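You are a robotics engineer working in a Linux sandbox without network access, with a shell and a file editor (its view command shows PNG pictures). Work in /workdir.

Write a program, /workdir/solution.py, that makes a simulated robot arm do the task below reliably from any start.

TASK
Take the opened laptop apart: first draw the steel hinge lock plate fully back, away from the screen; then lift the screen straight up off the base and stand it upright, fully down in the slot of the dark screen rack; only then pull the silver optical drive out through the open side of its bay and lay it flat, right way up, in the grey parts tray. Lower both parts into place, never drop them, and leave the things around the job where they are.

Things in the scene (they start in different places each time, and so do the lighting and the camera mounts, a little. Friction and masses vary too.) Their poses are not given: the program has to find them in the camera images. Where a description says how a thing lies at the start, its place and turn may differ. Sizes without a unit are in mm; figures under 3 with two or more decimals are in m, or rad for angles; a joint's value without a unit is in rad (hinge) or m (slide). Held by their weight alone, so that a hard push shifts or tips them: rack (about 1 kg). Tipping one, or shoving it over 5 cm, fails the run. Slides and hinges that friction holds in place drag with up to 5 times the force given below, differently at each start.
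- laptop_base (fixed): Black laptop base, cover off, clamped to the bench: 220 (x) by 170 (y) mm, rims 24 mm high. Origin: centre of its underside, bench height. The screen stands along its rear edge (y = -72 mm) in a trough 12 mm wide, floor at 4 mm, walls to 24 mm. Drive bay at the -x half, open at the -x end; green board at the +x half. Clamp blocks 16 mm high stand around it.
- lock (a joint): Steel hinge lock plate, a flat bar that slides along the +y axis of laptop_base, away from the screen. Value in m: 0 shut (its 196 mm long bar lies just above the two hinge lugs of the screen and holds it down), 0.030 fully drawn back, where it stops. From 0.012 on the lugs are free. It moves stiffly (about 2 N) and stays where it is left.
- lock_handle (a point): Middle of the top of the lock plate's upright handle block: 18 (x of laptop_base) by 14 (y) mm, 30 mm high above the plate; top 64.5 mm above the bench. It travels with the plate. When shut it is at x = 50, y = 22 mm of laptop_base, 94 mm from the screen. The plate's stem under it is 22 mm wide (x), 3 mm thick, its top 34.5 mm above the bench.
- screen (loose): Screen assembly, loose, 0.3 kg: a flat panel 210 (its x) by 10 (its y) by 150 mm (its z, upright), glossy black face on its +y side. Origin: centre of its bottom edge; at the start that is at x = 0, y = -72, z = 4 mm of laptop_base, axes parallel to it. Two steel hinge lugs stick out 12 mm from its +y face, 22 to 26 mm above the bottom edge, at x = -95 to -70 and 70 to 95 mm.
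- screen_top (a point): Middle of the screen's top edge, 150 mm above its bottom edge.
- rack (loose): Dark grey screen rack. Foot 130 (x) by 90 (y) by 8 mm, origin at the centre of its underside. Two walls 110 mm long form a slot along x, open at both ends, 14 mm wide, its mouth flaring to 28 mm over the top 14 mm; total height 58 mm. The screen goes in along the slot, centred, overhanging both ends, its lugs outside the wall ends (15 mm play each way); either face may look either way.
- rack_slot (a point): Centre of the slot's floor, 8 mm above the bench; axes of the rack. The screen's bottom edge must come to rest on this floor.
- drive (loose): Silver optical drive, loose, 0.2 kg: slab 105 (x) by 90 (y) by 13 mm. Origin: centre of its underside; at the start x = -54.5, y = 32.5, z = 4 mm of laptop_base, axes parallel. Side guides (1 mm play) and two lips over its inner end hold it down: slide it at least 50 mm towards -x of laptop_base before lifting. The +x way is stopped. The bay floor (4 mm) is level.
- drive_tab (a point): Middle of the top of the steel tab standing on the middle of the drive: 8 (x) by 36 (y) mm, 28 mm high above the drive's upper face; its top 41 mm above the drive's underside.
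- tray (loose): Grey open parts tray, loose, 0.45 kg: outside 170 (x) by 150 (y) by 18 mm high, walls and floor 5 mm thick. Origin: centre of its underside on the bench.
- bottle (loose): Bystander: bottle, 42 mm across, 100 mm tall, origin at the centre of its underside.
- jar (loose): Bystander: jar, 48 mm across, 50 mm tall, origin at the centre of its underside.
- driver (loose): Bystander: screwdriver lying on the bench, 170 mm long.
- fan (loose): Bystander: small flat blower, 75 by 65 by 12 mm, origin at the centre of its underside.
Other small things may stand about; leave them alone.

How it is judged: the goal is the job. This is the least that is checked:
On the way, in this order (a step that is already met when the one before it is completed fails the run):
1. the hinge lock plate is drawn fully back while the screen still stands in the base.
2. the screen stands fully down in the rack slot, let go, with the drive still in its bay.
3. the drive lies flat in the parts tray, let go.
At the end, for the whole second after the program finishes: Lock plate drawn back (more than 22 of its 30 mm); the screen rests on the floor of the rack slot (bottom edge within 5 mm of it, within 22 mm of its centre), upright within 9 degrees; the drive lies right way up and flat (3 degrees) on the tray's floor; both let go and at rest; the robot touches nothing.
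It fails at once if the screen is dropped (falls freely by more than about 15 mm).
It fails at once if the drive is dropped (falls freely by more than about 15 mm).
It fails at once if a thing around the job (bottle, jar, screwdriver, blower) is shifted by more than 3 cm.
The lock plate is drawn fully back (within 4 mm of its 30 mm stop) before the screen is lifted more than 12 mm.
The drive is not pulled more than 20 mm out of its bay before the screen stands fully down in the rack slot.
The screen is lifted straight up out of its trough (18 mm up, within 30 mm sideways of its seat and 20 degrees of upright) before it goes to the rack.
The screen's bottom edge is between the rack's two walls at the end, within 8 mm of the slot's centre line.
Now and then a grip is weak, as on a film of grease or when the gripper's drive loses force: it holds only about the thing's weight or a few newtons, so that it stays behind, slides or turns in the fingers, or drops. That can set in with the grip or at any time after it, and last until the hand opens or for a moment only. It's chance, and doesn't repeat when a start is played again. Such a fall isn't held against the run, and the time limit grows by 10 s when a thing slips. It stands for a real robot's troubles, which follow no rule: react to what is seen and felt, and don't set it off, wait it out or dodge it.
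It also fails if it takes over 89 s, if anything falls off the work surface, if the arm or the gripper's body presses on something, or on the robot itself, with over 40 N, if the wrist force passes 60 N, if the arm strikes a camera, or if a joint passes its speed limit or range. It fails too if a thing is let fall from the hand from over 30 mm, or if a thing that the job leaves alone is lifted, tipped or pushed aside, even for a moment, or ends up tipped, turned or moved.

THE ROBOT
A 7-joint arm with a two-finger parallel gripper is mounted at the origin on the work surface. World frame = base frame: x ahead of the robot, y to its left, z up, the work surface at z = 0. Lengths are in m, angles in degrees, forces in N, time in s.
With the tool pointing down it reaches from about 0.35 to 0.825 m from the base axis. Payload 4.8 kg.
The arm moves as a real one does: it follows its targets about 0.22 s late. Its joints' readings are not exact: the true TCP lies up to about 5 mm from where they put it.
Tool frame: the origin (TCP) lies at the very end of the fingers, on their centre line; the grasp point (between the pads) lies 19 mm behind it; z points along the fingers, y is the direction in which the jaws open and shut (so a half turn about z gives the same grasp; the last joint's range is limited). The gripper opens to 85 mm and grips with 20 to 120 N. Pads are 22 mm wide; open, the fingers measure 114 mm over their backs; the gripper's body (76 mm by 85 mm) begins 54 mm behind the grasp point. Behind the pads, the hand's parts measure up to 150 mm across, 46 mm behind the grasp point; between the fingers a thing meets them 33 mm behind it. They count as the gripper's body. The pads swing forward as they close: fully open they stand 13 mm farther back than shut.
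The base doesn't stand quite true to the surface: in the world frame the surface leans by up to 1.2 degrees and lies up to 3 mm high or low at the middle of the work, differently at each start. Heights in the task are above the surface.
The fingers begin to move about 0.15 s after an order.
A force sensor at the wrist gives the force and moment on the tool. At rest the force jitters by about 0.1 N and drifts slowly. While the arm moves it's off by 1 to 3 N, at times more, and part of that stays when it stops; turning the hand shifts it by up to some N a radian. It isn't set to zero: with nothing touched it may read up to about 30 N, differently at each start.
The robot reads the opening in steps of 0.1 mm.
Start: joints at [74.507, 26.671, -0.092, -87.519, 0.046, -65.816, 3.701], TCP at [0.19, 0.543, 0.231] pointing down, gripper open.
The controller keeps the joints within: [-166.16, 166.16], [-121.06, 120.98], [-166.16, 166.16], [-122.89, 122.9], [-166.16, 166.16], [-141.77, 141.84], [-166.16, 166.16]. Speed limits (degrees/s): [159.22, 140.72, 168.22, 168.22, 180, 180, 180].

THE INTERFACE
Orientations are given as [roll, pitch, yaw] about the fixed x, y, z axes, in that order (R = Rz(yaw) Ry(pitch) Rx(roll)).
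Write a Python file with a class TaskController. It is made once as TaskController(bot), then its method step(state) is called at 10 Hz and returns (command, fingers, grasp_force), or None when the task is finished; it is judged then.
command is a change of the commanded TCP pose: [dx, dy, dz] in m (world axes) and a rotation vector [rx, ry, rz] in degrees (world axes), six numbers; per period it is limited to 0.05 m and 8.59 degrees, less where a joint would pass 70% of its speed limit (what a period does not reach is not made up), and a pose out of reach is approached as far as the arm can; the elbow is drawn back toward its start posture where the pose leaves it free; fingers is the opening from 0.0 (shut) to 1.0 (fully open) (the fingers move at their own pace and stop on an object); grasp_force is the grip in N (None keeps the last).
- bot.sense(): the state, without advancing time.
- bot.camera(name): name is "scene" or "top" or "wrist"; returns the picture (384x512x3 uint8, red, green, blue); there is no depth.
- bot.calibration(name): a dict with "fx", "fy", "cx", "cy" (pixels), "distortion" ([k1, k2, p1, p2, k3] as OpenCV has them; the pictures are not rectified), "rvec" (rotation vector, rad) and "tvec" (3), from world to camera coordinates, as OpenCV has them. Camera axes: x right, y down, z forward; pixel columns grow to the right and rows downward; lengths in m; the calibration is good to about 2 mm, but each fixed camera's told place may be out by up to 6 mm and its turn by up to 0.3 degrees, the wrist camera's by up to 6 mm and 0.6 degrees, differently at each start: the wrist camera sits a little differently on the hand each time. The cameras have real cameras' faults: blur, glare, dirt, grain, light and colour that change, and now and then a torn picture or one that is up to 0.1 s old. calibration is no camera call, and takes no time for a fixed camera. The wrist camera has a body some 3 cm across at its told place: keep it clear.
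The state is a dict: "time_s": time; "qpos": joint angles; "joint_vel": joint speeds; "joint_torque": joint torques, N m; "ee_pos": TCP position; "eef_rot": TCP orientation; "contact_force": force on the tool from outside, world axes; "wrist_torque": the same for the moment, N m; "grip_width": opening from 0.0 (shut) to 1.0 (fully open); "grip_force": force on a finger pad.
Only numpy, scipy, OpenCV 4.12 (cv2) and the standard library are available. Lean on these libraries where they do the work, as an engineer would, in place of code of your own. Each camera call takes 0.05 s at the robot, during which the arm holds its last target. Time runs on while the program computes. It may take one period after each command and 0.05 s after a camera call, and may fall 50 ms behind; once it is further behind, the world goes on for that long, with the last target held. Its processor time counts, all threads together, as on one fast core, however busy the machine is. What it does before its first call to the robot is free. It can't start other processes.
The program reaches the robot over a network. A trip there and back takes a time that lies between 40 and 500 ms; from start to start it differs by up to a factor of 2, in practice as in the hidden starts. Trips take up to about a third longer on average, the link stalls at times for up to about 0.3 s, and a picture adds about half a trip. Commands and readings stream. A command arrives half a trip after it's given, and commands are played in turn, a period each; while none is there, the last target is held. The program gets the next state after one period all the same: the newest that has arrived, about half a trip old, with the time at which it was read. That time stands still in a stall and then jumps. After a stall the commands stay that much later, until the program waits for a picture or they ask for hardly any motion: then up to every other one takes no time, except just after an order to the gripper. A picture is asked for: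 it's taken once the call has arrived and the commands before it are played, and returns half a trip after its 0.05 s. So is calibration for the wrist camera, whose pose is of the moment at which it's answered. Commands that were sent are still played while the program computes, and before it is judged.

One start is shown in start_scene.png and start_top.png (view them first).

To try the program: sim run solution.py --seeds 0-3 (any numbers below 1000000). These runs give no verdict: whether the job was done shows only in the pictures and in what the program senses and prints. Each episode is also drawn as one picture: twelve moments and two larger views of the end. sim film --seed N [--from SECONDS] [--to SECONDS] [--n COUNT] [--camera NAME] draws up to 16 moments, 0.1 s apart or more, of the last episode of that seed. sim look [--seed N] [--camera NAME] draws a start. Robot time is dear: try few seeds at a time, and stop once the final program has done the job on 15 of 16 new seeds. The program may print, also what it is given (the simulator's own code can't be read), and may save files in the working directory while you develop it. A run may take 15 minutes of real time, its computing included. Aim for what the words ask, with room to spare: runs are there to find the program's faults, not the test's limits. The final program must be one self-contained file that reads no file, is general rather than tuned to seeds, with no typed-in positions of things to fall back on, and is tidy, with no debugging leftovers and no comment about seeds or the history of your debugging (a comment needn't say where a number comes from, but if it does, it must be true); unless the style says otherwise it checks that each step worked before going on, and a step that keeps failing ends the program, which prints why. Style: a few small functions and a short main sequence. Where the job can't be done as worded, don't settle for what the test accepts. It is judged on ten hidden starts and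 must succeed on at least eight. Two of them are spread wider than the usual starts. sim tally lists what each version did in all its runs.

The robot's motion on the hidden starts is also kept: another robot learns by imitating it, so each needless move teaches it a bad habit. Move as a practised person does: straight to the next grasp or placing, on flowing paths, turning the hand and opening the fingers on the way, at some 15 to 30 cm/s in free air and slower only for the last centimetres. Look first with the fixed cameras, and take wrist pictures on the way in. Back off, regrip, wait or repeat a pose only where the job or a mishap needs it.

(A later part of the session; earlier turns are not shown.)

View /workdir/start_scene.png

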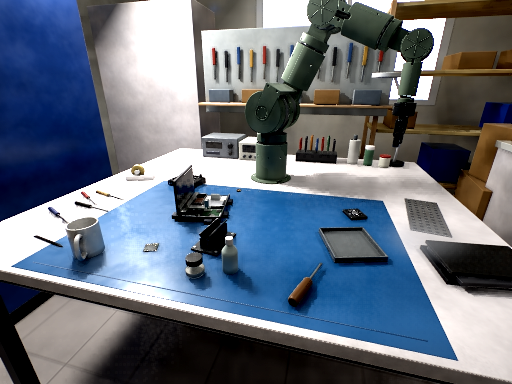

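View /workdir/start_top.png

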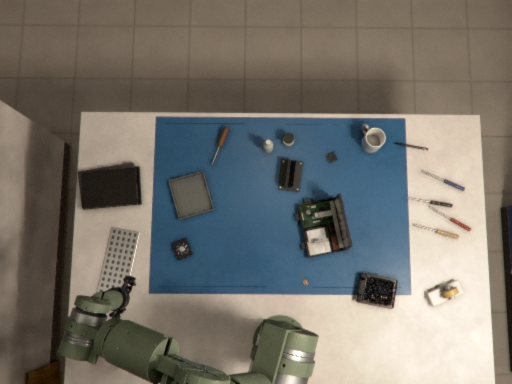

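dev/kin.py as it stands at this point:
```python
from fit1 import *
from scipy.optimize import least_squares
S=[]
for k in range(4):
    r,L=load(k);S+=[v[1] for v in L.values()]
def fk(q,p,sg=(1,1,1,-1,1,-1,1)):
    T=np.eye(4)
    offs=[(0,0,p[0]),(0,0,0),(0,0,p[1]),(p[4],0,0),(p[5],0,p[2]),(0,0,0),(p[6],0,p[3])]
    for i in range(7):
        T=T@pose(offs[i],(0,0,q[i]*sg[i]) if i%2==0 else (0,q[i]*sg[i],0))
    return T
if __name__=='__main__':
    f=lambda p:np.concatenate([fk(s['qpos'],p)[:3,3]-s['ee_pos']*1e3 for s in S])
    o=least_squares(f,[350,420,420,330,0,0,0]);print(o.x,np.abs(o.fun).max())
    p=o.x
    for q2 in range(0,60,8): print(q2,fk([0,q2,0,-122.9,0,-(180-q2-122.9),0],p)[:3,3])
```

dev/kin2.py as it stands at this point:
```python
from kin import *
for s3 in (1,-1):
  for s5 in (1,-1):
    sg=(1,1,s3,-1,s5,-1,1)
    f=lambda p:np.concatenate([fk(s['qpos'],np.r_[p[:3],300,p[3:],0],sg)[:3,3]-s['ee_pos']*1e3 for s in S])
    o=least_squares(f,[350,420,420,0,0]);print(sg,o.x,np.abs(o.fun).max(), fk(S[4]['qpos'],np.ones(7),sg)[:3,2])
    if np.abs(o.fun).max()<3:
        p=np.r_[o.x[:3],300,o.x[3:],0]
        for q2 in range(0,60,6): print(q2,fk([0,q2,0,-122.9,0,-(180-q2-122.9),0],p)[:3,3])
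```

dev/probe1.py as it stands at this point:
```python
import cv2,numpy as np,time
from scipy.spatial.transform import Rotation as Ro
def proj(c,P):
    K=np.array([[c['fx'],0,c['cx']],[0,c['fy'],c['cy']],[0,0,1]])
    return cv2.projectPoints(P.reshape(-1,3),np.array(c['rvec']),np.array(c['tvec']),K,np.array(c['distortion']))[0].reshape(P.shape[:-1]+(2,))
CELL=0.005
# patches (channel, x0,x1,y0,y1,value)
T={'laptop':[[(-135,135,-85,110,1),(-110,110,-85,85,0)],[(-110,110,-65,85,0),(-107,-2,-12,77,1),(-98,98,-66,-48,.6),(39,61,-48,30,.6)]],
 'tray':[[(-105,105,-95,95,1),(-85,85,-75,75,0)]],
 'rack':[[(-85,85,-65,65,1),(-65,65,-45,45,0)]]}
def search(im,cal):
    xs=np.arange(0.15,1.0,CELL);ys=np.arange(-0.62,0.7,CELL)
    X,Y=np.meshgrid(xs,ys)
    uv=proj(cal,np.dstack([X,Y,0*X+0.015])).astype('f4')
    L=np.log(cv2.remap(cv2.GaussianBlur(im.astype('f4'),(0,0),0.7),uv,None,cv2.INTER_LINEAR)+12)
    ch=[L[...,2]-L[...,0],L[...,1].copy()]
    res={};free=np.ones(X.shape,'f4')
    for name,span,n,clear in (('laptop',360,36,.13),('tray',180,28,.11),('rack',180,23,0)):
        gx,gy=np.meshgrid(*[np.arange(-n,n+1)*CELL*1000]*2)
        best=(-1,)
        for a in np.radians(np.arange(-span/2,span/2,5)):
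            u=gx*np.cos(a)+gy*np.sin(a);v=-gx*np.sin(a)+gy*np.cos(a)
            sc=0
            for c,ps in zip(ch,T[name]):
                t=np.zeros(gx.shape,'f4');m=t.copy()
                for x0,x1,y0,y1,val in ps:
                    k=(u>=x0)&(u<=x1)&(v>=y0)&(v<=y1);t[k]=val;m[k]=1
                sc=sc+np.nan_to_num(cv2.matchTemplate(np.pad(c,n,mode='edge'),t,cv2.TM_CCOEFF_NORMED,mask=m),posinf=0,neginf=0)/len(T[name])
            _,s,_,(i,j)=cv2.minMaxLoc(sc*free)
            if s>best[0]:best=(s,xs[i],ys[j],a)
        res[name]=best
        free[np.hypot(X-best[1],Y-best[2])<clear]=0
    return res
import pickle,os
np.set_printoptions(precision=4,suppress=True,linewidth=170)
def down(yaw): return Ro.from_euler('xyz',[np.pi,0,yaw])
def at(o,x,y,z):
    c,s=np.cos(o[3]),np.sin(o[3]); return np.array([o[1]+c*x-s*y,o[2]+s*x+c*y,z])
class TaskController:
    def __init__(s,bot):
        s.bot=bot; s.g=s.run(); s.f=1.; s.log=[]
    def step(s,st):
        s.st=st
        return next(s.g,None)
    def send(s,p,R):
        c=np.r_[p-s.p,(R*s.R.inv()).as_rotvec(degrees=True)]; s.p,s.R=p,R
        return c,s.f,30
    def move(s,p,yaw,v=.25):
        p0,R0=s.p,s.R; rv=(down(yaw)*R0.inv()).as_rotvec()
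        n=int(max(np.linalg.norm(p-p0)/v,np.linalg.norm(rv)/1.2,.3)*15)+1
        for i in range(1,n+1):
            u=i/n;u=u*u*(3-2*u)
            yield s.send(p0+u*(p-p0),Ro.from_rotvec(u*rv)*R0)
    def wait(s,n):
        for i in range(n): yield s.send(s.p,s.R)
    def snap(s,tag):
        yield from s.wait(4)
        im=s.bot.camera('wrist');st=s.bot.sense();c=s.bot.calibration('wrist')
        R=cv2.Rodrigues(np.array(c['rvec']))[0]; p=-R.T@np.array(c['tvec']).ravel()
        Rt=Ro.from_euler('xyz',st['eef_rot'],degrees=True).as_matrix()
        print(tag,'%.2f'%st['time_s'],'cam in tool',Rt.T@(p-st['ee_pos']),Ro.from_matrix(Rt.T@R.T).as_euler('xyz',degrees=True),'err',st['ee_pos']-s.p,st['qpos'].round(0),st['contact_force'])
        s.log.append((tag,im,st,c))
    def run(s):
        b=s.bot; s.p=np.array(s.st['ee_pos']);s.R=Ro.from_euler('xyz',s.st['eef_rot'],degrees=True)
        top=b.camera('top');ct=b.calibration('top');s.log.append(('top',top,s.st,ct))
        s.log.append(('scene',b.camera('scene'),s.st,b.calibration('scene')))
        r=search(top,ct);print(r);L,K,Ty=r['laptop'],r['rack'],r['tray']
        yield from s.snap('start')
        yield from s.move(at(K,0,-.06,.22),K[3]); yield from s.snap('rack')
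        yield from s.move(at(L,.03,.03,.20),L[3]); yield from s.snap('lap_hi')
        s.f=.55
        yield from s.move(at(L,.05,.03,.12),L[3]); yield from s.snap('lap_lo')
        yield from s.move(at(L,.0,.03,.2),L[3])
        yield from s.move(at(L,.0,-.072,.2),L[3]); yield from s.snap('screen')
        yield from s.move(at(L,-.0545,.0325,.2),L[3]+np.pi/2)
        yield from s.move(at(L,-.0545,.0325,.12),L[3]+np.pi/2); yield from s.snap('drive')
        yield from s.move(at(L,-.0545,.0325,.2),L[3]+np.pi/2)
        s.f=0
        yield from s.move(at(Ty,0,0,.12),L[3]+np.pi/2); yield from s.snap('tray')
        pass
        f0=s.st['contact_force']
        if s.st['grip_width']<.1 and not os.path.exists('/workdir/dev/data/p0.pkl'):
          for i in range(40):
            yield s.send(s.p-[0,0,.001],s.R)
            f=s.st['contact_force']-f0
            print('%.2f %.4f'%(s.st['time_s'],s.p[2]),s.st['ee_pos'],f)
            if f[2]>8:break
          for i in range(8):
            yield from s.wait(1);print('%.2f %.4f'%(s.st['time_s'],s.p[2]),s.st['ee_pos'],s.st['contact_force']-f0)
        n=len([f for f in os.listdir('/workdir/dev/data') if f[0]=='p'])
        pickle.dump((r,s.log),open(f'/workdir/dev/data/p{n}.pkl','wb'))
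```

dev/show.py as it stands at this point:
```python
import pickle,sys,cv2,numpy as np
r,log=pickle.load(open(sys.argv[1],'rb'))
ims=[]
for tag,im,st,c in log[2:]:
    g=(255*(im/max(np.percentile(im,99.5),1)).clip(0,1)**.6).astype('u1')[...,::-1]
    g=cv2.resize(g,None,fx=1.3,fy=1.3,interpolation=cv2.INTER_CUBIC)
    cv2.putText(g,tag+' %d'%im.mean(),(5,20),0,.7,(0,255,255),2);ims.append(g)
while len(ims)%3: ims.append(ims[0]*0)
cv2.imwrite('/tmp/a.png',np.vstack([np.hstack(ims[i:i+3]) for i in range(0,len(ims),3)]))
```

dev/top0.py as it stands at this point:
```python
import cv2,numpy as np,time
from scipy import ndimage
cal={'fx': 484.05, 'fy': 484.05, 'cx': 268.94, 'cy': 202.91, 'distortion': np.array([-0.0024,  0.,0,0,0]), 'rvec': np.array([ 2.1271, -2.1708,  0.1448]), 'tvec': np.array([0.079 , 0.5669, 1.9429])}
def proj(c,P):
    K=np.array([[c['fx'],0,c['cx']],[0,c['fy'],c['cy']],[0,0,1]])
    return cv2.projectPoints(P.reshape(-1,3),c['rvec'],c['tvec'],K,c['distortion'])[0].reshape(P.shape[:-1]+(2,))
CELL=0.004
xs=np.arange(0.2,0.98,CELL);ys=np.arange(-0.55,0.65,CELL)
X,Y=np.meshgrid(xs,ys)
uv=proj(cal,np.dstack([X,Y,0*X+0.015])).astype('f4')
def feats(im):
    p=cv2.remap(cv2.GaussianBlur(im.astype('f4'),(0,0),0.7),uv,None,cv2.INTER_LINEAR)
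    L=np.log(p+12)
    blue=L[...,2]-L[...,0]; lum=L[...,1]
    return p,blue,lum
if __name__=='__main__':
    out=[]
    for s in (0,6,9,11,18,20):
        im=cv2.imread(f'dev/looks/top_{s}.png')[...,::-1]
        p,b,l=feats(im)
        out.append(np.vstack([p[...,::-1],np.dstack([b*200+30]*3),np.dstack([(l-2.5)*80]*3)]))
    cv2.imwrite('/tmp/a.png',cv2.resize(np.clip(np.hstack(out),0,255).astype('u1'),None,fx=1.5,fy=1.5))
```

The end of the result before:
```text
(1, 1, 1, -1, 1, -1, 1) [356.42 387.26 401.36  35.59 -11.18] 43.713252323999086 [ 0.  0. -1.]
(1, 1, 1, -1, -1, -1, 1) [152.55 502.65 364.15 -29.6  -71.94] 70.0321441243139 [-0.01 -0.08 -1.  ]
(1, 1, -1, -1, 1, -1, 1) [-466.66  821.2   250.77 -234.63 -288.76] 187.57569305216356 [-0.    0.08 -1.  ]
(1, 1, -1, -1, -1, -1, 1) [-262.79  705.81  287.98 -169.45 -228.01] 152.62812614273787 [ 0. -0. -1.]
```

```bash
cd /workdir; cat > dev/kin2.py <<'E'
from kin import *
def fk2(q,p):
    T=np.eye(4);sg=(1,1,1,-1,1,-1,1)
    for i in range(7): T=T@pose(p[3*i:3*i+3],(0,0,q[i]*sg[i]) if i%2==0 else (0,q[i]*sg[i],0))
    return T
p0=np.zeros(21);p0[[2,8,14,20]]=350,420,420,330
f=lambda p:np.r_[np.concatenate([fk2(s['qpos'],p)[:3,3]-s['ee_pos']*1e3 for s in S]),(p-p0)*.001]
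o=least_squares(f,p0);print(o.x.reshape(7,3),np.abs(o.fun).max())
for q2 in range(0,60,6): print(q2,fk2([0,q2,0,-122.9,0,-(180-q2-122.9),0],o.x)[:3,3])
print([ (s['qpos'].round(0),(s['ee_pos']*1e3).round()) for s in S[3:9]])
E
python3 dev/kin2.py
```

```text
[[ -0.     0.   348.36]
 [  0.02  54.8   -1.64]
 [ -0.04  54.8  441.71]
 [  0.03 -41.64  21.71]
 [ -0.01 -41.64 410.59]
 [  0.01 -31.9   -9.41]
 [  0.02 -31.9  365.24]] 0.05479933285042234
0 [336.84 -37.48 227.  ]
6 [360.66 -37.48 190.44]
12 [380.52 -37.48 151.6 ]
18 [396.22 -37.48 110.89]
24 [407.58 -37.48  68.77]
30 [414.47 -37.48  25.69]
36 [416.82 -37.48 -17.88]
42 [414.6  -37.48 -61.45]
48 [ 407.84  -37.48 -104.55]
54 [ 396.61  -37.48 -146.71]
[(array([ 16.,  36.,  -8., -76.,   5., -69.,  12.]), array([621.,  82., 219.])), (array([ -1.,  33.,  -4., -83.,   3., -64., -11.]), array([598., -76., 201.])), (array([ -2.,  39.,  -2., -85.,   2., -56., -10.]), array([617., -75., 120.])), (array([-13.,  32.,  -2., -84.,   1., -64., -20.]), array([ 576., -180.,  199.])), (array([  -9.,   27.,    6., -106.,   -3.,  -48.,  -97.]), array([512., -82., 122.])), (array([ 39.,  36.,   6., -89.,  -4., -55., -49.]), array([477., 384., 122.]))]
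```

```bash
cd /workdir; python3 - <<'E'
s=open('dev/probe1.py').read()
s=s[:s.index("        top=b.camera")]+'''
        yield from s.move(np.array([.45,.0,.15]),-1.5,.35)
        yield from s.move(np.array([.45,.0,.03]),-1.5)
        yield from s.wait(3)
        for i in range(36):
            yield s.send(s.p-[.004*(i<30),0,0],s.R)
            print((s.p*1e3).round(1),(s.st['ee_pos']*1e3).round(1),s.st['eef_rot'].round(1),s.st['qpos'].round(1))
        for i in range(14):
            yield s.send(s.p+[0,0,.008*(i<10)],s.R)
            print((s.p*1e3).round(1),(s.st['ee_pos']*1e3).round(1),s.st['eef_rot'].round(1),s.st['qpos'].round(1))
'''
open('dev/probe2.py','w').write(s)
E
sim run dev/probe2.py --seeds 5
```

```text
seed 5: ran (11.0 s)
  peaks (forces smoothed over 0.04 s; joint_speed as a share of its limit): {'wrist_N': 0.94, 'joint_speed': 0.17}
  printed:
    [446.   0.  30.] [449.7  -0.6  31.2] [179.8  -0.2 -85.9] [  19.2   38.7  -19.3 -109.9   20.8  -35.    72.5]
    [442.   0.  30.] [449.8   0.   30.3] [179.9  -0.2 -85.9] [  19.1   38.7  -19.1 -110.    20.8  -34.7   72.5]
    [438.   0.  30.] [449.5   1.1  30.1] [180.  -0. -86.] [  18.9   38.5  -18.9 -110.3   20.8  -34.5   72.6]
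    [434.   0.  30.] [446.9   1.6  30.3] [-179.9    0.1  -86.1] [  18.9   38.2  -18.7 -110.8   20.8  -34.2   72.7]
    [430.   0.  30.] [443.1   1.2  30.8] [-179.9    0.   -86.1] [  18.9   37.9  -18.6 -111.4   20.6  -33.9   72.8]
    [426.   0.  30.] [439.3   0.6  31.2] [-179.9   -0.   -86.1] [  18.9   37.5  -18.5 -112.    20.5  -33.5   72.8]
    [422.   0.  30.] [435.5   0.   31.2] [-179.9   -0.   -86.1] [  18.9   37.2  -18.5 -112.6   20.4  -33.2   72.8]
    [418.   0.  30.] [431.4  -0.8  31. ] [-180.    -0.1  -86.2] [  18.9   37.   -18.5 -113.2   20.4  -32.9   72.8]
    [414.   0.  30.] [427.2  -1.6  30.7] [180.   -0.1 -86.3] [  18.9   36.7  -18.5 -113.8   20.4  -32.5   72.8]
    [410.   0.  30.] [423.2  -1.2  30.5] [180.   -0.1 -86.1] [  19.1   36.5  -18.5 -114.4   20.4  -32.2   72.7]
    [406.   0.  30.] [419.2  -0.4  30.5] [179.9  -0.2 -85.8] [  19.3   36.2  -18.5 -115.    20.4  -31.9   72.5]
    [402.   0.  30.] [415.7   0.3  30.5] [179.9  -0.2 -85.6] [  19.5   36.   -18.5 -115.5   20.4  -31.6   72.4]
    [398.   0.  30.] [411.4   1.8  30.3] [179.9  -0.  -85.7] [  19.7   35.7  -18.5 -116.1   20.8  -31.3   72.2]
    [394.   0.  30.] [407.4   1.4  30.4] [180.   -0.1 -85.7] [  19.9   35.5  -18.6 -116.7   21.   -31.    72.1]
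    [390.   0.  30.] [403.6   0.7  30.6] [180.   -0.1 -85.8] [  20.    35.3  -18.8 -117.2   21.2  -30.7   71.9]
    [386.   0.  30.] [399.3   0.6  30.6] [180.   -0.1 -85.9] [  20.2   35.   -19.  -117.8   21.5  -30.4   71.7]
    [382.   0.  30.] [395.6   0.6  30.6] [180.   -0.1 -85.9] [  20.4   34.8  -19.1 -118.3   21.7  -30.2   71.5]
    [378.   0.  30.] [391.3   0.5  30.7] [180.   -0.1 -85.9] [  20.7   34.6  -19.3 -118.9   22.   -29.9   71.2]
    [374.   0.  30.] [387.3   0.5  30.7] [180.   -0.1 -85.9] [  20.9   34.5  -19.5 -119.4   22.3  -29.6   70.9]
    [370.   0.  30.] [383.3   0.5  30.7] [-180.    -0.1  -85.9] [  21.2   34.3  -19.8 -119.9   22.7  -29.4   70.5]
    [366.   0.  30.] [379.3   0.5  30.7] [-180.    -0.1  -85.9] [  21.5   34.2  -20.1 -120.3   23.2  -29.1   70.1]
    [362.   0.  30.] [375.2   0.5  30.7] [-180.    -0.1  -85.9] [  21.9   34.1  -20.5 -120.8   23.8  -29.    69.5]
    [358.   0.  30.] [371.6   0.5  30.8] [-180.    -0.1  -85.9] [  22.4   34.1  -21.  -121.1   24.5  -28.8   68.9]
    [354.   0.  30.] [367.5   0.6  31.1] [-179.9   -0.   -85.9] [  23.    34.1  -21.7 -121.5   25.5  -28.7   68. ]
    [350.   0.  30.] [364.1   0.9  31.8] [-179.8   -0.   -85.9] [  23.7   34.1  -22.6 -121.7   26.6  -28.7   67. ]
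    [346.   0.  30.] [361.1   1.1  32.7] [-179.6    0.   -85.9] [  24.5   34.1  -23.5 -121.9   27.9  -28.7   65.8]
    [342.   0.  30.] [357.7   0.9  32.6] [-179.6   -0.   -85.9] [  25.4   34.4  -24.6 -122.1   29.4  -28.7   64.4]
    [338.   0.  30.] [353.9   0.1  31.7] [-179.6   -0.1  -85.9] [  26.3   34.9  -25.9 -122.2   31.   -28.7   62.9]
    [334.   0.  30.] [349.4  -0.3  30.9] [-179.7   -0.2  -85.9] [  27.2   35.5  -27.  -122.3   32.6  -28.9   61.4]
    [330.   0.  30.] [344.6  -0.6  30.4] [-179.8   -0.3  -85.9] [  28.4   36.1  -28.5 -122.4   34.6  -29.2   59.6]
    [330.   0.  30.] [340.6  -0.6  30.5] [-179.8   -0.3  -85.9] [  29.4   36.6  -30.  -122.5   36.6  -29.6   57.8]
    [330.   0.  30.] [336.7  -0.6  30.6] [-179.8   -0.3  -85.9] [  30.5   37.2  -31.5 -122.5   38.6  -30.    55.9]
    [330.   0.  30.] [333.4  -1.   30.5] [-179.8   -0.3  -86. ] [  31.4   37.8  -32.7 -122.6   40.1  -30.4   54.6]
    [330.   0.  30.] [330.9  -0.7  30. ] [180.   -0.3 -85.9] [  31.8   38.1  -33.2 -122.6   40.8  -30.7   53.9]
    [330.   0.  30.] [330.4   0.1  29.9] [179.9  -0.2 -85.9] [  31.9   38.2  -33.3 -122.6   41.1  -30.8   53.6]
    [330.   0.  30.] [330.2   0.1  30.1] [180.   -0.1 -85.9] [  31.9   38.2  -33.4 -122.6   41.2  -30.8   53.5]
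    [330.   0.  38.] [330.1  -0.1  30.2] [180.   -0.1 -86. ] [  31.9   38.2  -33.4 -122.6   41.3  -30.9   53.4]
    [330.   0.  46.] [330.   -0.1  30.3] [179.9  -0.1 -86. ] [  31.9   38.2  -33.5 -122.6   41.3  -30.9   53.4]
    [330.   0.  54.] [328.5   0.4  31. ] [179.8  -0.1 -86. ] [  32.1   38.1  -33.7 -122.6   41.3  -31.2   53.4]
    [330.   0.  62.] [325.7   0.4  35.5] [179.6  -0.  -86.4] [  32.9   37.8  -34.6 -122.6   40.9  -32.    54.2]
    [330.   0.  70.] [323.3  -0.7  42.8] [179.4  -0.1 -86.3] [  33.9   37.1  -35.7 -122.6   40.   -33.    55.1]
    [330.   0.  78.] [325.3   0.1  51.8] [179.7  -0.  -86.2] [  35.    36.2  -36.8 -122.2   39.1  -34.1   56. ]
    [330.   0.  86.] [328.8   1.1  60.9] [-180.    0.  -86.] [  36.    35.4  -37.9 -121.7   38.2  -35.2   56.9]
    [330.   0.  94.] [330.2   1.2  69.2] [-179.9    0.   -86. ] [  37.1   34.8  -39.  -121.2   37.4  -36.3   57.8]
    [330.   0. 102.] [330.    0.8  76.8] [-180.   -0.  -86.] [  38.1   34.2  -40.1 -120.9   36.5  -37.5   58.7]
    [330.   0. 110.] [329.7   0.5  84.4] [180.   -0.1 -86. ] [  39.1   33.6  -41.3 -120.5   35.7  -38.6   59.6]
    [330.   0. 110.] [329.9   0.4  92.3] [180.   -0.1 -85.9] [  40.2   33.   -42.4 -120.1   34.9  -39.7   60.5]
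    [330.   0. 110.] [330.1   0.4 100.4] [180.   -0.1 -85.9] [  41.2   32.4  -43.4 -119.7   34.1  -40.9   61.4]
    [330.   0. 110.] [331.    0.6 106.6] [-179.9   -0.1  -85.9] [  42.    31.8  -44.2 -119.3   33.6  -41.6   61.9]
    [330.   0. 110.] [331.3   1.2 110. ] [-179.8    0.   -85.9] [  42.4   31.5  -44.6 -119.2   33.3  -42.    62.3]
seed 5 drawn, picture: /workdir/pics/film_6_5.png
1 run
```

```bash
cd /workdir; cat > solution.py <<'E'
"""Take the opened laptop apart: draw the lock, rack the screen, put the drive in the tray.

Lengths are in mm and angles in degrees. A pose is a 4x4 matrix. The hand always points
down, so a place for it is just (x, y, z, yaw).
"""
import itertools

import cv2
import numpy as np
from scipy.ndimage import gaussian_filter1d
from scipy.spatial.transform import Rotation

PERIOD = 0.1
FAST, NEAR, SLOW, CREEP = 280, 130, 50, 10      # mm/s
TURN = 80                                       # degrees/s
OPEN, GRIP = 40, 20                             # mm, N
LOCK_TRAVEL = 30
SCREEN_HOLD, DRIVE_HOLD = 108, 20               # height of the TCP above the part's underside


class Failed(Exception):
    """A step did not work."""


# ---------------------------------------------------------------- geometry

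def pose(xyz=(0, 0, 0), rpy=(0, 0, 0)):
    matrix = np.eye(4)
    matrix[:3, :3] = Rotation.from_euler("xyz", rpy, degrees=True).as_matrix()
    matrix[:3, 3] = xyz
    return matrix


def apply(frame, points):
    return np.asarray(points) @ frame[:3, :3].T + frame[:3, 3]


def yaw_of(frame):
    return np.degrees(np.arctan2(frame[1, 0], frame[0, 0]))


def place(frame, x, y, z, turn=0):
    """The hand's place for a point given in a thing's own frame."""
    return np.r_[apply(frame, (x, y, z)), yaw_of(frame) + turn]


def box(x0, x1, y0, y1, z0, z1):
    return np.array(list(itertools.product((x0, x1), (y0, y1), (z0, z1))), float)


def disc(x, y, z, radius):
    return np.array([(x + radius * np.cos(a), y + radius * np.sin(a), z) for a in np.arange(10) * np.pi / 5])


# ---------------------------------------------------------------- models
# A model is a list of convex shapes, each with the change of colour met on entering its outline.

def brighter(rgb):
    return rgb.mean(-1)


def less_blue(rgb):
    return rgb[..., 0] - rgb[..., 2]


def different(rgb):
    return np.sqrt((rgb * rgb).mean(-1))


def moved(model, *shift):
    return [(shape + shift, cue) for shape, cue in model]


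PADS = [(shape, different) for s in (1, -1) for shape in (
    box(11, 11, s * 44.6, s * 50.3, -49.5, -13), box(-11, 11, s * 42.7, s * 44.6, -49.5, -13))]
BASE = [(box(-110, 110, -85, 85, 0, 24), less_blue),
        (box(-104, -50, -12.5, 77.5, 17, 17), brighter), (box(-50, -2, -6.5, 71.5, 17, 17), brighter)]
LOCK = [(box(39, 61, -47, 36, 31.5, 34.5), brighter), (box(-98, 98, -65, -47, 31.5, 34.5), brighter)]
SCREEN = [(box(-105, 105, -5, 5, 150, 150), different), (box(-105, 105, -5, 5, 0, 150), less_blue)]
RACK = [(box(-65, 65, -45, 45, 0, 8), less_blue)] + [
    (disc(x, y, 9, 5.2), brighter) for x in (-56, 56) for y in (-36.5, 36.5)]
DRIVE = [(box(-49.5, 52.5, -45, 45, 13, 13), different)]
TRAY = [(box(-85, 85, -75, 75, 0, 18), less_blue)]

# Seen from far above: rectangles (x0, x1, y0, y1, value) of blueness, then of brightness.
LAPTOP_PLAN = [[(-135, 135, -85, 110, 1), (-110, 110, -85, 85, 0)],
               [(-110, 110, -65, 85, 0), (-107, -2, -12, 77, 1), (-98, 98, -65, -47, .6), (39, 61, -47, 36, .6)]]
TRAY_PLAN = [[(-105, 105, -95, 95, 1), (-85, 85, -75, 75, 0)]]
RACK_PLAN = [[(-85, 85, -65, 65, 1), (-65, 65, -45, 45, 0)]]


# ---------------------------------------------------------------- vision

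def extrinsics(calibration):
    matrix = pose(1000 * np.ravel(calibration["tvec"]))
    matrix[:3, :3] = Rotation.from_rotvec(np.ravel(calibration["rvec"])).as_matrix()
    return matrix


class View:
    """A picture, with the means to project world points into it."""

    def __init__(self, picture, calibration, to_camera):
        c = calibration
        self.lens = np.array([[c["fx"], 0, c["cx"]], [0, c["fy"], c["cy"]], [0, 0, 1]]), np.array(c["distortion"])
        self.to_camera = to_camera
        self.rgb = cv2.GaussianBlur(picture.astype(np.float32), (0, 0), 0.8)
        self.light = cv2.blur(self.rgb.mean(2), (41, 41)) + 8

    def project(self, frame, points):
        return cv2.projectPoints(apply(self.to_camera @ frame, points), np.zeros(3), np.zeros(3), *self.lens)[0][:, 0]


def sample(image, pixels):
    return cv2.remap(image, pixels.astype(np.float32), None, cv2.INTER_LINEAR, borderMode=cv2.BORDER_REPLICATE)


def template(rectangles, yaw, cell):
    """A turned plan as a correlation kernel: its mask, and its values with zero mean and unit norm."""
    half = int(np.hypot(*np.abs(rectangles[0][:4]).reshape(2, 2).max(1)) / cell)
    x, y = np.meshgrid(*[np.arange(-half, half + 1) * cell] * 2)
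    point = (x + 1j * y) * np.exp(-1j * np.radians(yaw))
    values, mask = np.zeros((2, *x.shape), np.float32)
    for x0, x1, y0, y1, value in rectangles:
        inside = (x0 <= point.real) & (point.real <= x1) & (y0 <= point.imag) & (point.imag <= y1)
        values[inside], mask[inside] = value, 1
    values = (values - values.sum() / mask.sum()) * mask
    return mask, values / np.linalg.norm(values)


def search(view, plan, turns, taken=(), cell=8):
    """Find a plan in the top view, clear of the poses already taken. Returns its rough pose and the match."""
    x, y = np.meshgrid(np.arange(160, 960, cell), np.arange(-640, 720, cell))
    pixels = view.project(pose(), np.c_[x.ravel(), y.ravel(), np.full(x.size, 15)]).reshape(*x.shape, 2)
    log = np.log(sample(view.rgb, pixels) + 12)
    layers = log[..., 2] - log[..., 0], log[..., 1] - log[..., 1].mean()
    free = np.all([np.ones(x.shape)] + [np.hypot(x - p[0, 3], y - p[1, 3]) > 110 for p in taken], 0)
    best = pose(), -1
    for yaw in turns:
        match = 0
        for layer, rectangles in zip(layers, plan):
            mask, kernel = template(rectangles, yaw, cell)
            spread = cv2.filter2D(layer ** 2, -1, mask) - cv2.filter2D(layer, -1, mask) ** 2 / mask.sum()
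            match += free * cv2.filter2D(layer, -1, kernel) / np.sqrt(spread + 1e-3 * mask.sum()) / len(plan)
        i = match.argmax()
        if match.flat[i] > best[1]:
            best = pose((x.flat[i], y.flat[i], 0), (0, 0, yaw)), match.flat[i]
    return best


def outline(view, frame, shape):
    """Points every few pixels along a shape's outline in the picture, and the outline's directions there."""
    pixels = view.project(frame, shape).astype(np.float32)
    hull = cv2.convexHull(pixels, returnPoints=False).ravel()
    points, directions = [], []
    for i, j in zip(hull, np.roll(hull, -1)):
        count = int(np.linalg.norm(pixels[j] - pixels[i]) / 6) + 1
        edge = shape[j] - shape[i]
        points += [shape[i] + edge * (k + 0.5) / count for k in range(count)]
        directions += [edge / np.linalg.norm(edge)] * count
    points, directions = np.array(points), np.array(directions)
    pixels = view.project(frame, points)
    seen = ((pixels > 4) & (pixels < np.array(view.light.shape[::-1]) - 5)).all(1)
    return points[seen], directions[seen]


def fit(view, model, frame, reach, steps=9):
    """Move a model, within `reach` (x, y, z, roll, pitch, yaw) of `frame`, until its outlines lie on the
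    picture's edges: a grid search, coarse to fine. Returns the pose and the mean edge strength (0 to 1)."""
    outlines = [outline(view, frame, shape) for shape, _ in model]
    points, directions = (np.vstack(column) for column in zip(*outlines))
    if len(points) < 10:
        return frame, 0
    splits = np.cumsum([len(p) for p, _ in outlines])[:-1]
    for scale in (1, 0.35, 0.12, 0.04):
        pixels = view.project(frame, points)
        normals = (view.project(frame, points + directions) - pixels)[:, ::-1] * (-1, 1)
        normals /= np.linalg.norm(normals, axis=1, keepdims=True)
        # How many half pixels each point moves across its edge at the end of each range.
        sway = 2 * np.array([((view.project(frame @ pose(d[:3], d[3:]), points) - pixels) * normals).sum(1)
                             for d in np.eye(6)]) * np.c_[reach] * scale
        width = int(min(np.abs(sway).sum(0).max(), 300)) + 6
        across = pixels[:, None] + normals[:, None] * np.arange(-width, width + 1)[:, None] / 2
        change = 2 * np.gradient(sample(view.rgb, across), axis=1) / sample(view.light, across)[..., None]
        edge = np.vstack([cue(part) for part, (_, cue) in zip(np.split(change, splits), model)]).clip(0)
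        blur = 0.6 * np.linalg.norm(np.abs(sway).mean(1)) / (steps - 1)
        edge = gaussian_filter1d(edge / (edge + 0.1), max(blur, 1), axis=1)
        grid = np.stack(np.meshgrid(*[np.linspace(-1, 1, steps) if r else 0 for r in reach]), -1).reshape(-1, 6)
        index = (grid.astype(np.float32) @ sway.astype(np.float32) + width + 0.5).astype(np.int32).clip(0, 2 * width)
        strength = edge.take(index + np.arange(len(points), dtype=np.int32) * edge.shape[1]).mean(1)
        shift = grid[strength.argmax()] * reach * scale
        frame = frame @ pose(shift[:3], shift[3:])
    return frame, strength.max()


# ---------------------------------------------------------------- the robot

class Robot:
    """Motions are generators that yield one command per period."""

    def __init__(self, bot):
        self.bot, self.state = bot, bot.sense()
        self.target, self.opening, self.squeeze = self.here(), 85, GRIP
        self.lens = bot.calibration("wrist")
        self.mount = extrinsics(self.lens) @ self.tool()

    def tool(self):
        return pose(1000 * np.array(self.state["ee_pos"]), self.state["eef_rot"])

    def here(self):
        return place(self.tool(), 0, 0, 0)

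    def force(self):
        return np.array(self.state["contact_force"])

    def width(self):
        return 85 * self.state["grip_width"]

    def send(self, target):
        change, self.target = target - self.target, target
        return [*change[:3] / 1000, 0, 0, change[3]], self.opening / 85, self.squeeze

    def glide(self, *legs, ease=5):
        """Follow (place, speed) legs in one flowing motion, its corners and ends rounded over `ease` periods."""
        places = np.array([self.target] + [p for p, _ in legs])
        steps = np.diff(places, axis=0)
        spans = np.maximum(np.linalg.norm(steps[:, :3], axis=1) / [v for _, v in legs], np.abs(steps[:, 3]) / TURN)
        times = np.r_[0, np.cumsum(spans + 1e-6)]
        ticks = np.arange(2 - ease, times[-1] / PERIOD + ease) * PERIOD
        window = np.hanning(ease + 2)[1:-1]
        path = [np.convolve(np.interp(ticks, times, axis), window / window.sum(), "valid") for axis in places.T]
        for target in np.transpose(path):
            yield self.send(target)

    def creep(self, direction, distance, threshold):
        """Move slowly until something pushes back, then stop pressing. Returns whether something did."""
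        start = self.force()
        for _ in range(int(distance / CREEP / PERIOD)):
            yield self.send(self.target + np.r_[direction, 0] * CREEP * PERIOD)
            if (start - self.force()) @ direction > threshold:
                yield self.send(self.target + np.r_[direction, 0] * ((self.here() - self.target)[:3] @ direction))
                return True
        return False

    def close(self, thickness):
        self.opening, before = 0, 85
        for tick in range(20):
            yield self.send(self.target)
            if tick > 2 and self.width() < thickness + 4 and before - self.width() < 0.5:
                break
            before = self.width()
        self.require_hold(thickness)

    def require_hold(self, thickness):
        if abs(self.width() - thickness) > 3:
            raise Failed(f"the fingers are {self.width():.1f} mm apart, not {thickness}")

    def release(self):
        self.opening, held = OPEN, self.width()
        for _ in range(15):
            yield self.send(self.target)
            if self.width() > min(held + 4, OPEN - 2):
                break

    def wrist_view(self):
        """A wrist picture, taken once the hand has come to rest."""
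        for _ in range(10):
            before = self.state["time_s"], self.here()
            yield self.send(self.target)
            if np.linalg.norm(self.here() - before[1]) < 20 * (self.state["time_s"] - before[0]):
                break
        picture, self.state = self.bot.camera("wrist"), self.bot.sense()
        return View(picture, self.lens, self.mount @ np.linalg.inv(self.tool()))

    def top_view(self):
        calibration = self.bot.calibration("top")
        return View(self.bot.camera("top"), calibration, extrinsics(calibration))


# ---------------------------------------------------------------- the job

DOWN = np.array([0, 0, -1])
ROUGH = 20, 20, 14, 0, 0, 4
FINE = 6, 6, 6, 0, 0, 1.5


def survey(robot):
    view = robot.top_view()
    laptop, _ = search(view, LAPTOP_PLAN, range(-180, 180, 10))
    tray, _ = search(view, TRAY_PLAN, range(-90, 90, 10), [laptop])
    rack, _ = search(view, RACK_PLAN, range(-90, 90, 10), [laptop, tray])
    return [fit(view, model, frame, (10, 10, 0, 0, 0, 8))[0]
            for model, frame in ((BASE + LOCK, laptop), (RACK[:1], rack), (TRAY, tray))]


def job(robot):
    laptop, rack, tray = survey(robot)
    view = View(robot.bot.camera("wrist"), robot.lens, robot.mount)
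    robot.mount = robot.mount @ fit(view, PADS, pose(), (11, 9, 9, 0, 0, 0), 15)[0]

    robot.opening = OPEN
    yield from robot.glide((place(laptop, 35, 32, 150), FAST))
    view = yield from robot.wrist_view()
    laptop, _ = fit(view, BASE + LOCK, laptop, ROUGH)
    yield from robot.glide((place(laptop, 50, 23, 80), FAST), (place(laptop, 50, 23, 43), NEAR))
    yield from robot.close(14)
    yield from robot.glide((place(laptop, 50, 47, 43), SLOW), ease=2)
    yield from robot.creep(laptop[:3, 1], 14, 10)
    yield from robot.release()
    yield from robot.glide((place(laptop, 45, 45, 120), FAST), (place(laptop, 20, 0, 190), FAST), (place(laptop, 0, -72, 190), FAST))
    view = yield from robot.wrist_view()
    laptop, _ = fit(view, BASE + moved(LOCK, 0, 30, 0), laptop, FINE)
    seat = laptop @ pose((0, -72, 4))
    yield from robot.glide((place(seat, 0, 0, SCREEN_HOLD), NEAR))
    yield from robot.close(10)
    yield from robot.glide((place(seat, 0, 0, SCREEN_HOLD + 25), SLOW), (place(seat, 0, 0, SCREEN_HOLD + 135), FAST),
                           (place(rack, 0, -55, SCREEN_HOLD + 125), FAST))
    view = yield from robot.wrist_view()
    rack, _ = fit(view, RACK, rack, ROUGH)
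    yield from robot.glide((place(rack, 0, 0, SCREEN_HOLD + 95), FAST), (place(rack, 0, 0, SCREEN_HOLD + 55), NEAR),
                           (place(rack, 0, 0, SCREEN_HOLD + 14), 80))
    yield from robot.creep(DOWN, 16, 6)
    view = yield from robot.wrist_view()
    yield from robot.release()
    drive = laptop @ pose((-54.5, 32.5, 4))
    yield from robot.glide((place(rack, 0, 0, 210), FAST), (place(drive, 0, 0, 150, -90), FAST))
    view = yield from robot.wrist_view()
    laptop, _ = fit(view, BASE + moved(LOCK, 0, 30, 0), laptop, FINE)
    drive = laptop @ pose((-54.5, 32.5, 4))
    yield from robot.glide((place(drive, -1, 0, 60, -90), FAST), (place(drive, -1, 0, DRIVE_HOLD, -90), NEAR))
    yield from robot.close(8)
    yield from robot.glide((place(drive, -62, 0, DRIVE_HOLD, -90), 80), ease=3)
    turn = 90 * round((robot.target[3] + 40 - yaw_of(tray)) / 90)
    yield from robot.glide((place(drive, -62, 0, DRIVE_HOLD + 20, -90), SLOW), (place(drive, -62, 0, 215, -90), FAST),
                           (place(tray, 0, 0, 215, turn), FAST), (place(tray, 0, 0, 120, turn), FAST))
    view = yield from robot.wrist_view()
    tray, _ = fit(view, TRAY, tray, ROUGH)
    yield from robot.glide((place(tray, 0, 0, 60, turn), FAST), (place(tray, 0, 0, DRIVE_HOLD + 11, turn), 80))
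    yield from robot.creep(DOWN, 16, 6)
    yield from robot.release()
    yield from robot.glide((place(tray, 0, 0, 120, turn), FAST))
    view = yield from robot.wrist_view()


class TaskController:
    def __init__(self, bot):
        self.robot = Robot(bot)
        self.commands = job(self.robot)

    def step(self, state):
        self.robot.state = state
        try:
            return next(self.commands, None)
        except Failed as reason:
            print("Stopped:", reason)
            return None
E
cat > dev/hooks.py <<'E'

# ---- development hooks
import pickle,os,time as _t,sys as _s
LOG={'steps':[],'fits':[],'pics':[]}
_fit=fit;_V=View;_TC=TaskController
def _d(T): return np.r_[T[:3,3],Rotation.from_matrix(T[:3,:3]).as_euler('xyz',degrees=True)].round(1)
class View(_V):
    def __init__(s,p,c,t):
        _V.__init__(s,p,c,t);s.id=len(LOG['pics']);LOG['pics'].append((p,dict(c),t,LOG['steps'][-1]['time_s'] if LOG['steps'] else 0))
def fit(view,model,frame,reach,*a,**k):
    T,q=_fit(view,model,frame,reach,*a,**k)
    LOG['fits'].append((view.id,[(s,c.__name__) for s,c in model],frame,reach,T,q))
    return T,q
class TaskController(_TC):
    def step(s,st):
        r=_TC.step(s,st)
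        g=s.commands;w=[]
        while g is not None and getattr(g,'gi_frame',None): w.append(g.gi_code.co_name);g=g.gi_yieldfrom
        LOG['steps'].append(dict(st,target=s.robot.target.copy(),opening=s.robot.opening,squeeze=s.robot.squeeze,where='/'.join(w[1:])))
        if r is None or len(LOG['steps'])%1000==999:
            n='%s_%d'%(TAG,abs(LOG['steps'][0]['contact_force'][0]*1e5));pickle.dump(LOG,open(f'/workdir/dev/data/{n}.pkl','wb'));print('LOG',n)
        return r
E
cat > dev/go.sh <<'E'
#!/bin/bash
# go.sh TAG SEEDS [extra hook file]
cd /workdir; (cat solution.py; echo "TAG='$1'"; cat dev/hooks.py $3) > dev/run.py
sim run dev/run.py --seeds $2 > dev/out.txt; cat dev/out.txt | grep -v "^  printed"
awk '/^seed [0-9]+:/{s=$2; sub(":","",s)} /LOG/{print "mv dev/data/"$2".pkl dev/data/'$1'_s"s".pkl"}' dev/out.txt | sh
E
chmod +x dev/go.sh
cat > dev/log.py <<'E'
import pickle,sys,numpy as np,cv2
sys.path.insert(0,'/workdir');import solution as S
from scipy.spatial.transform import Rotation
np.set_printoptions(precision=1,suppress=True,linewidth=200,floatmode='fixed')
def d(T): return np.r_[T[:3,3],Rotation.from_matrix(T[:3,:3]).as_euler('xyz',degrees=True)]
def load(n): return pickle.load(open(f'/workdir/dev/data/{n}.pkl','rb'))
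def draw(L,i,extra=None,z=1.3):
    im,c,t,tm=L['pics'][i];v=S.View(im,c,t)
    g=(255*(im/max(np.percentile(im,99.5),1)).clip(0,1)**.6).astype('u1')[...,::-1];g=cv2.resize(g,None,fx=z,fy=z,interpolation=cv2.INTER_CUBIC)
    txt='%d t=%.1f'%(i,tm)
    for j,m,_,_,T,q in (extra or L['fits']):
        if j==i:
            txt+=' %.2f'%q
            for s,_ in m:
                for p in v.project(T,S.outline(v,T,s)[0]) if len(S.outline(v,T,s)[0]) else []: cv2.circle(g,tuple(((p+.5)*z-.5).round().astype(int).tolist()),1,(0,0,255),-1)
    cv2.putText(g,txt,(5,20),0,.6,(0,255,255),2);return g
def sheet(ims,f='/tmp/a.png',n=3):
    while len(ims)%n: ims.append(ims[0]*0)
    cv2.imwrite(f,np.vstack([np.hstack(ims[i:i+n]) for i in range(0,len(ims),n)]))
if __name__=='__main__':
    L=load(sys.argv[1]);f0=L['steps'][0]['contact_force']
    for i,m,a,r,T,q in L['fits']: print(i,'t%.1f'%L['pics'][i][3],len(m),d(T),'moved',d(np.linalg.inv(a)@T),'%.2f'%q)
    if len(sys.argv)>2:
      for s in L['steps']:
        if float(sys.argv[2])<=s['time_s']<=float(sys.argv[3]):
            p=s['ee_pos']*1e3;print('%.2f'%s['time_s'],s['target'],'err',p-s['target'][:3],'F',s['contact_force']-f0,'w %.1f g %.0f'%(s['grip_width']*85,s['grip_force']),s['where'])
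    sheet([draw(L,i) for i in range(len(L['pics']))])
E
dev/go.sh a 1; python3 dev/log.py a_s1 4 60
```

View /tmp/a.png

```text
seed 1: stopped at 0.21 s: the program stopped with an error, or used up its computing time (0.21 s)
  peaks (forces smoothed over 0.04 s; joint_speed as a share of its limit): {'wrist_N': 0.03, 'joint_speed': 0.0}
    Traceback (most recent call last):
      File "/workdir/dev/run.py", line 373, in step
        r=_TC.step(s,st)
      File "/workdir/dev/run.py", line 353, in step
        return next(self.commands, None)
      File "/workdir/dev/run.py", line 297, in job
        laptop, rack, tray = survey(robot)
                             ~~~~~~^^^^^^^
      File "/workdir/dev/run.py", line 292, in survey
        return [fit(view, model, frame, (10, 10, 0, 0, 0, 8))[0]
                ~~~^^^^^^^^^^^^^^^^^^^^^^^^^^^^^^^^^^^^^^^^^^
      File "/workdir/dev/run.py", line 368, in fit
        T,q=_fit(view,model,frame,reach,*a,**k)
            ~~~~^^^^^^^^^^^^^^^^^^^^^^^^^^^^^^^
      File "/workdir/dev/run.py", line 180, in fit
        sway = 2 * np.array([((view.project(frame @ pose(d[:3], d[3:]), points) - pixels) * normals).sum(1)
               ~~~~~~~~~~~~~~~~~~~~~~~~~~~~~~~~~~~~~~~~~~~~~~~~~~~~~~~~~~~~~~~~~~~~~~~~~~~~~~~~~~~~~~~~~~~~
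    ValueError: operands could not be broadcast together with shapes (6,92) (1,6) 
1 run
Traceback (most recent call last):
  File "/workdir/dev/log.py", line 21, in <module>
    L=load(sys.argv[1]);f0=L['steps'][0]['contact_force']
  File "/workdir/dev/log.py", line 6, in load
    def load(n): return pickle.load(open(f'/workdir/dev/data/{n}.pkl','rb'))
                                    ~~~~^^^^^^^^^^^^^^^^^^^^^^^^^^^^^^^^^^^
FileNotFoundError: [Errno 2] No such file or directory: '/workdir/dev/data/a_s1.pkl'
```

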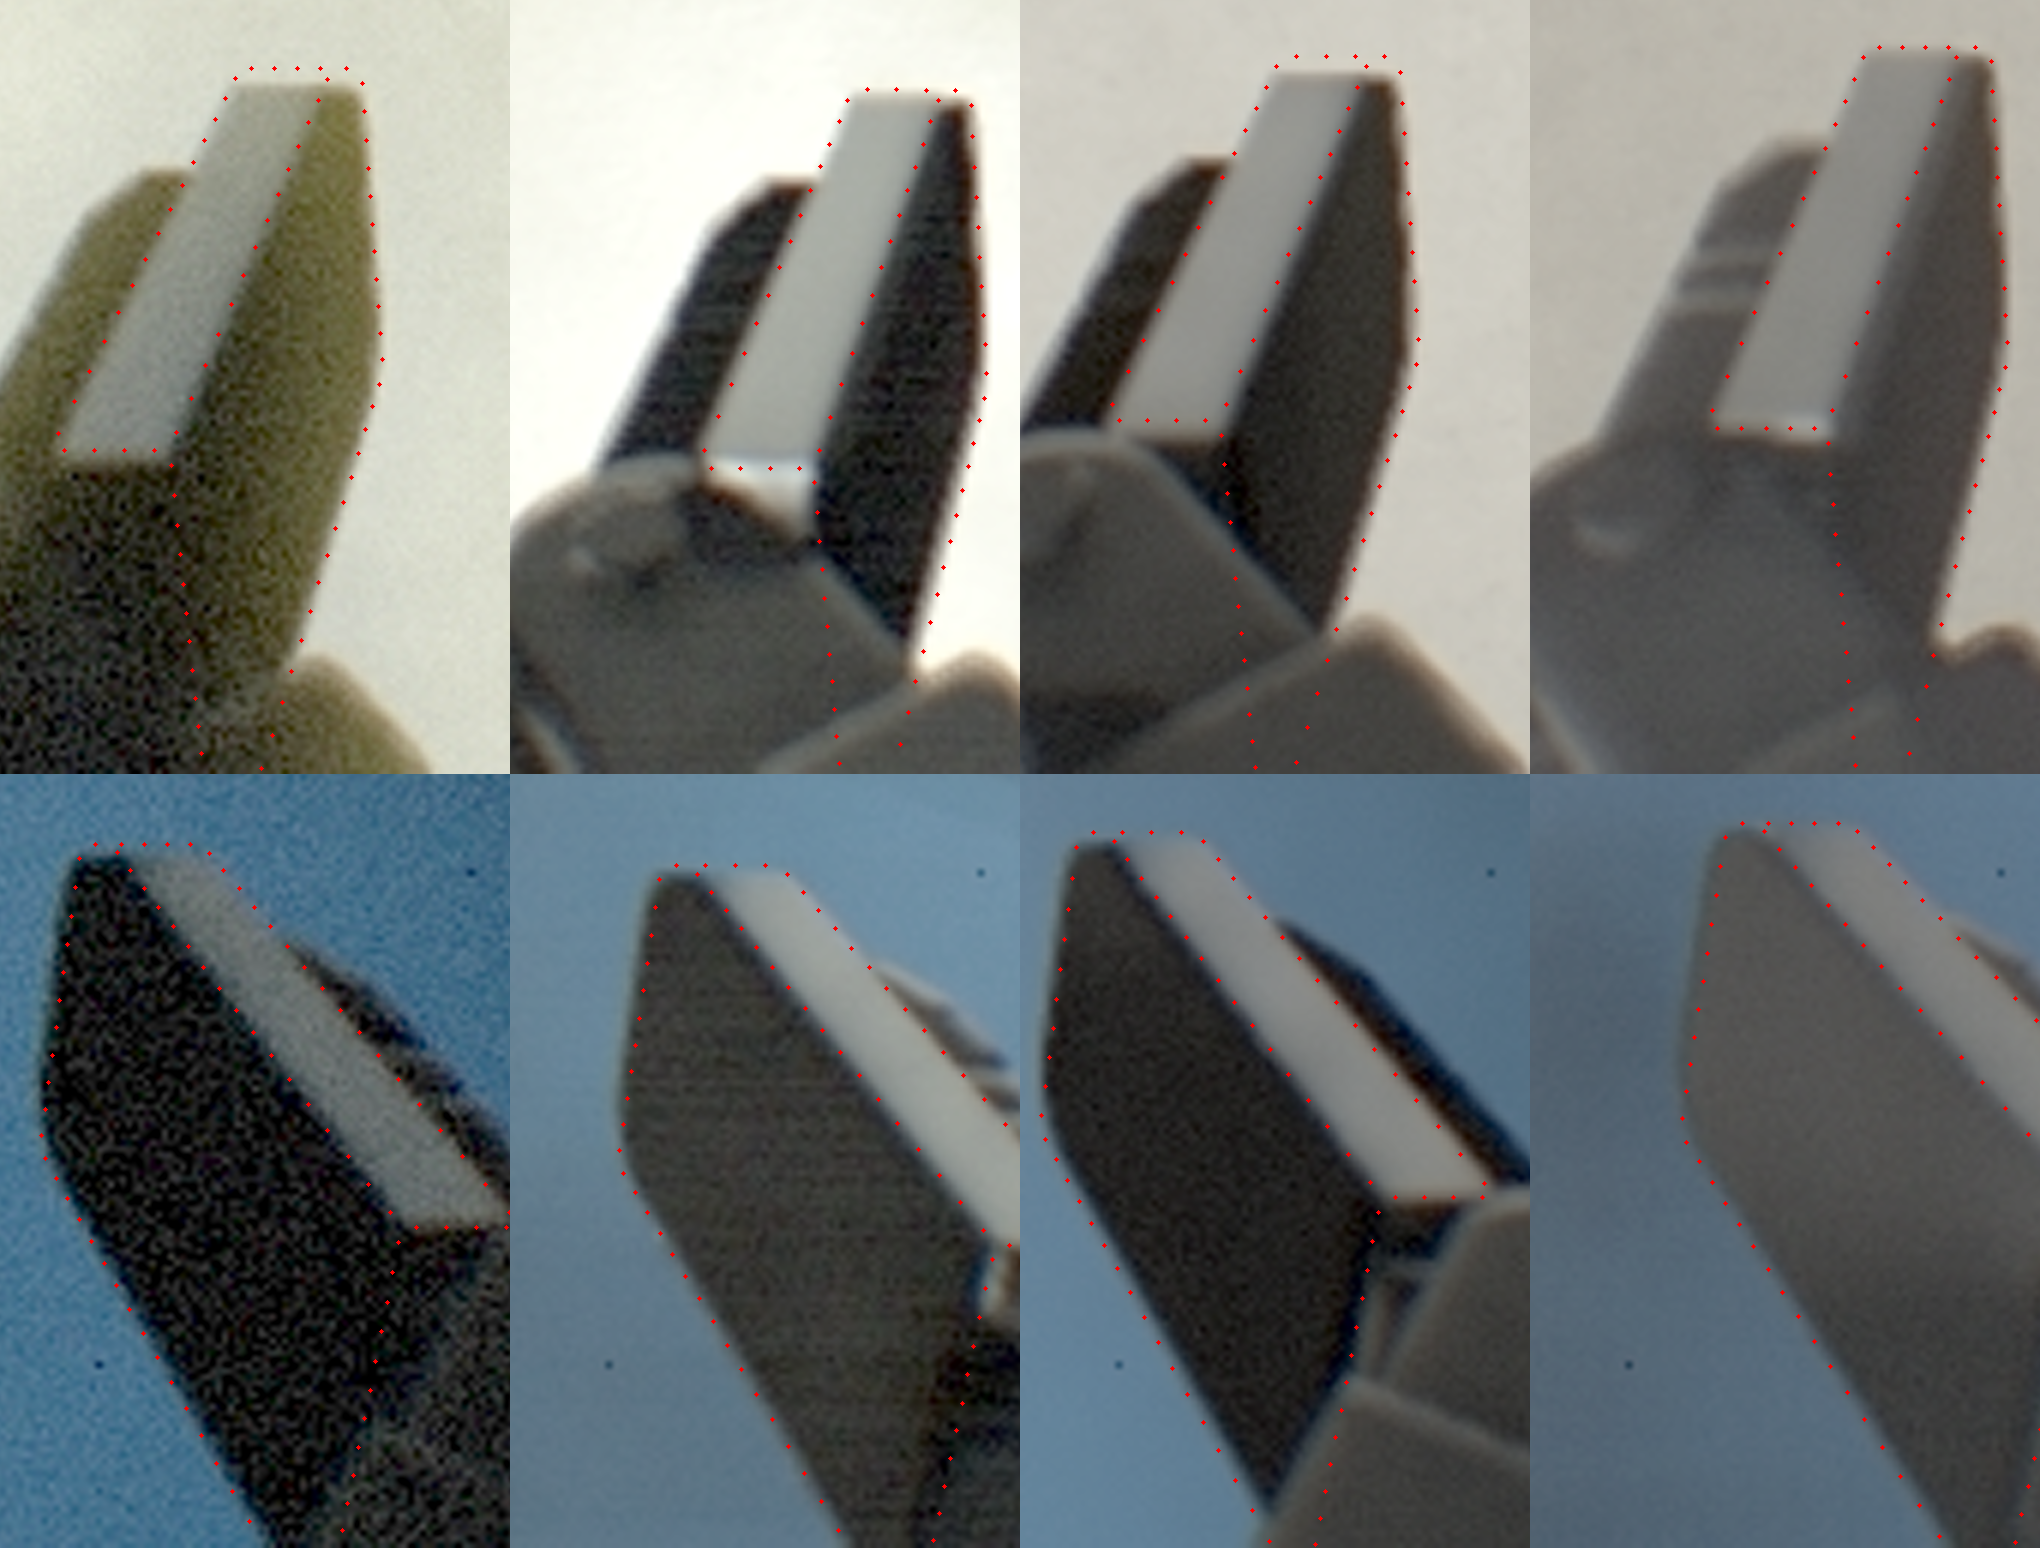

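```bash
cd /workdir; sed -i 's/np.c_\[reach\] \* scale/np.reshape(reach, (6, 1)) * scale/' solution.py
cat > dev/survey.py <<'E'
import sys,re,time,pickle,numpy as np,cv2
sys.path.insert(0,'/workdir');import solution as S
np.set_printoptions(precision=2,suppress=True,linewidth=200)
cv2.setNumThreads(1)
cal=pickle.load(open('dev/data/p0.pkl','rb'))[1][0][3]
R=np.array([[float(x) for x in re.findall(r'-?\d+\.?\d*',l)] for l in open('/workdir/dev/top1.txt')])
Q=[];ts=[]
for s in range(100):
    v=S.View(cv2.imread(f'dev/looks/top_{s}.png')[...,::-1],cal,S.extrinsics(cal));t=time.time()
    l,a=S.search(v,S.LAPTOP_PLAN,range(-180,180,10));y,b=S.search(v,S.TRAY_PLAN,range(-90,90,10),[l]);k,c=S.search(v,S.RACK_PLAN,range(-90,90,10),[l,y])
    o=[S.fit(v,m,f,(10,10,0,0,0,8)) for m,f in ((S.BASE+S.LOCK,l),(S.TRAY,y),(S.RACK[:1],k))];ts.append(time.time()-t)
    alt=S.fit(v,S.TRAY,y@S.pose(rpy=(0,0,90)),(10,10,0,0,0,8))[1]
    Q.append([a,b,c]+[q for _,q in o]+[o[1][1]-alt])
    for (T,q),ref in zip(o,(R[s,3:6],R[s,7:10],R[s,11:14])):
        e=np.r_[T[:2,3]-ref[:2]*1e3,(S.yaw_of(T)-ref[2]+90)%180-90]
        if abs(e[:2]).max()>11 or abs(e[2])>6: print(s,ref,e,q)
print(np.min(Q,0),np.mean(Q,0),np.mean(ts))
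E
python3 dev/survey.py && dev/go.sh a 1 && python3 dev/log.py a_s1 4 60
```

```text
[0.74 0.84 0.81 0.41 0.43 0.41 0.13] [0.82 0.92 0.9  0.55 0.58 0.62 0.22] 0.39351812839508055
seed 1: stopped at 21.70 s: the force at the wrist passed 60 N (21.7 s, 0.57 s of it while the program computed)
  peaks (forces smoothed over 0.04 s; joint_speed as a share of its limit): {'wrist_N': 60.03, 'joint_speed': 0.27}
seed 1 drawn, picture: /workdir/pics/film_8_1.png
1 run
Traceback (most recent call last):
  File "/workdir/dev/log.py", line 21, in <module>
    L=load(sys.argv[1]);f0=L['steps'][0]['contact_force']
  File "/workdir/dev/log.py", line 6, in load
    def load(n): return pickle.load(open(f'/workdir/dev/data/{n}.pkl','rb'))
                                    ~~~~^^^^^^^^^^^^^^^^^^^^^^^^^^^^^^^^^^^
FileNotFoundError: [Errno 2] No such file or directory: '/workdir/dev/data/a_s1.pkl'
```

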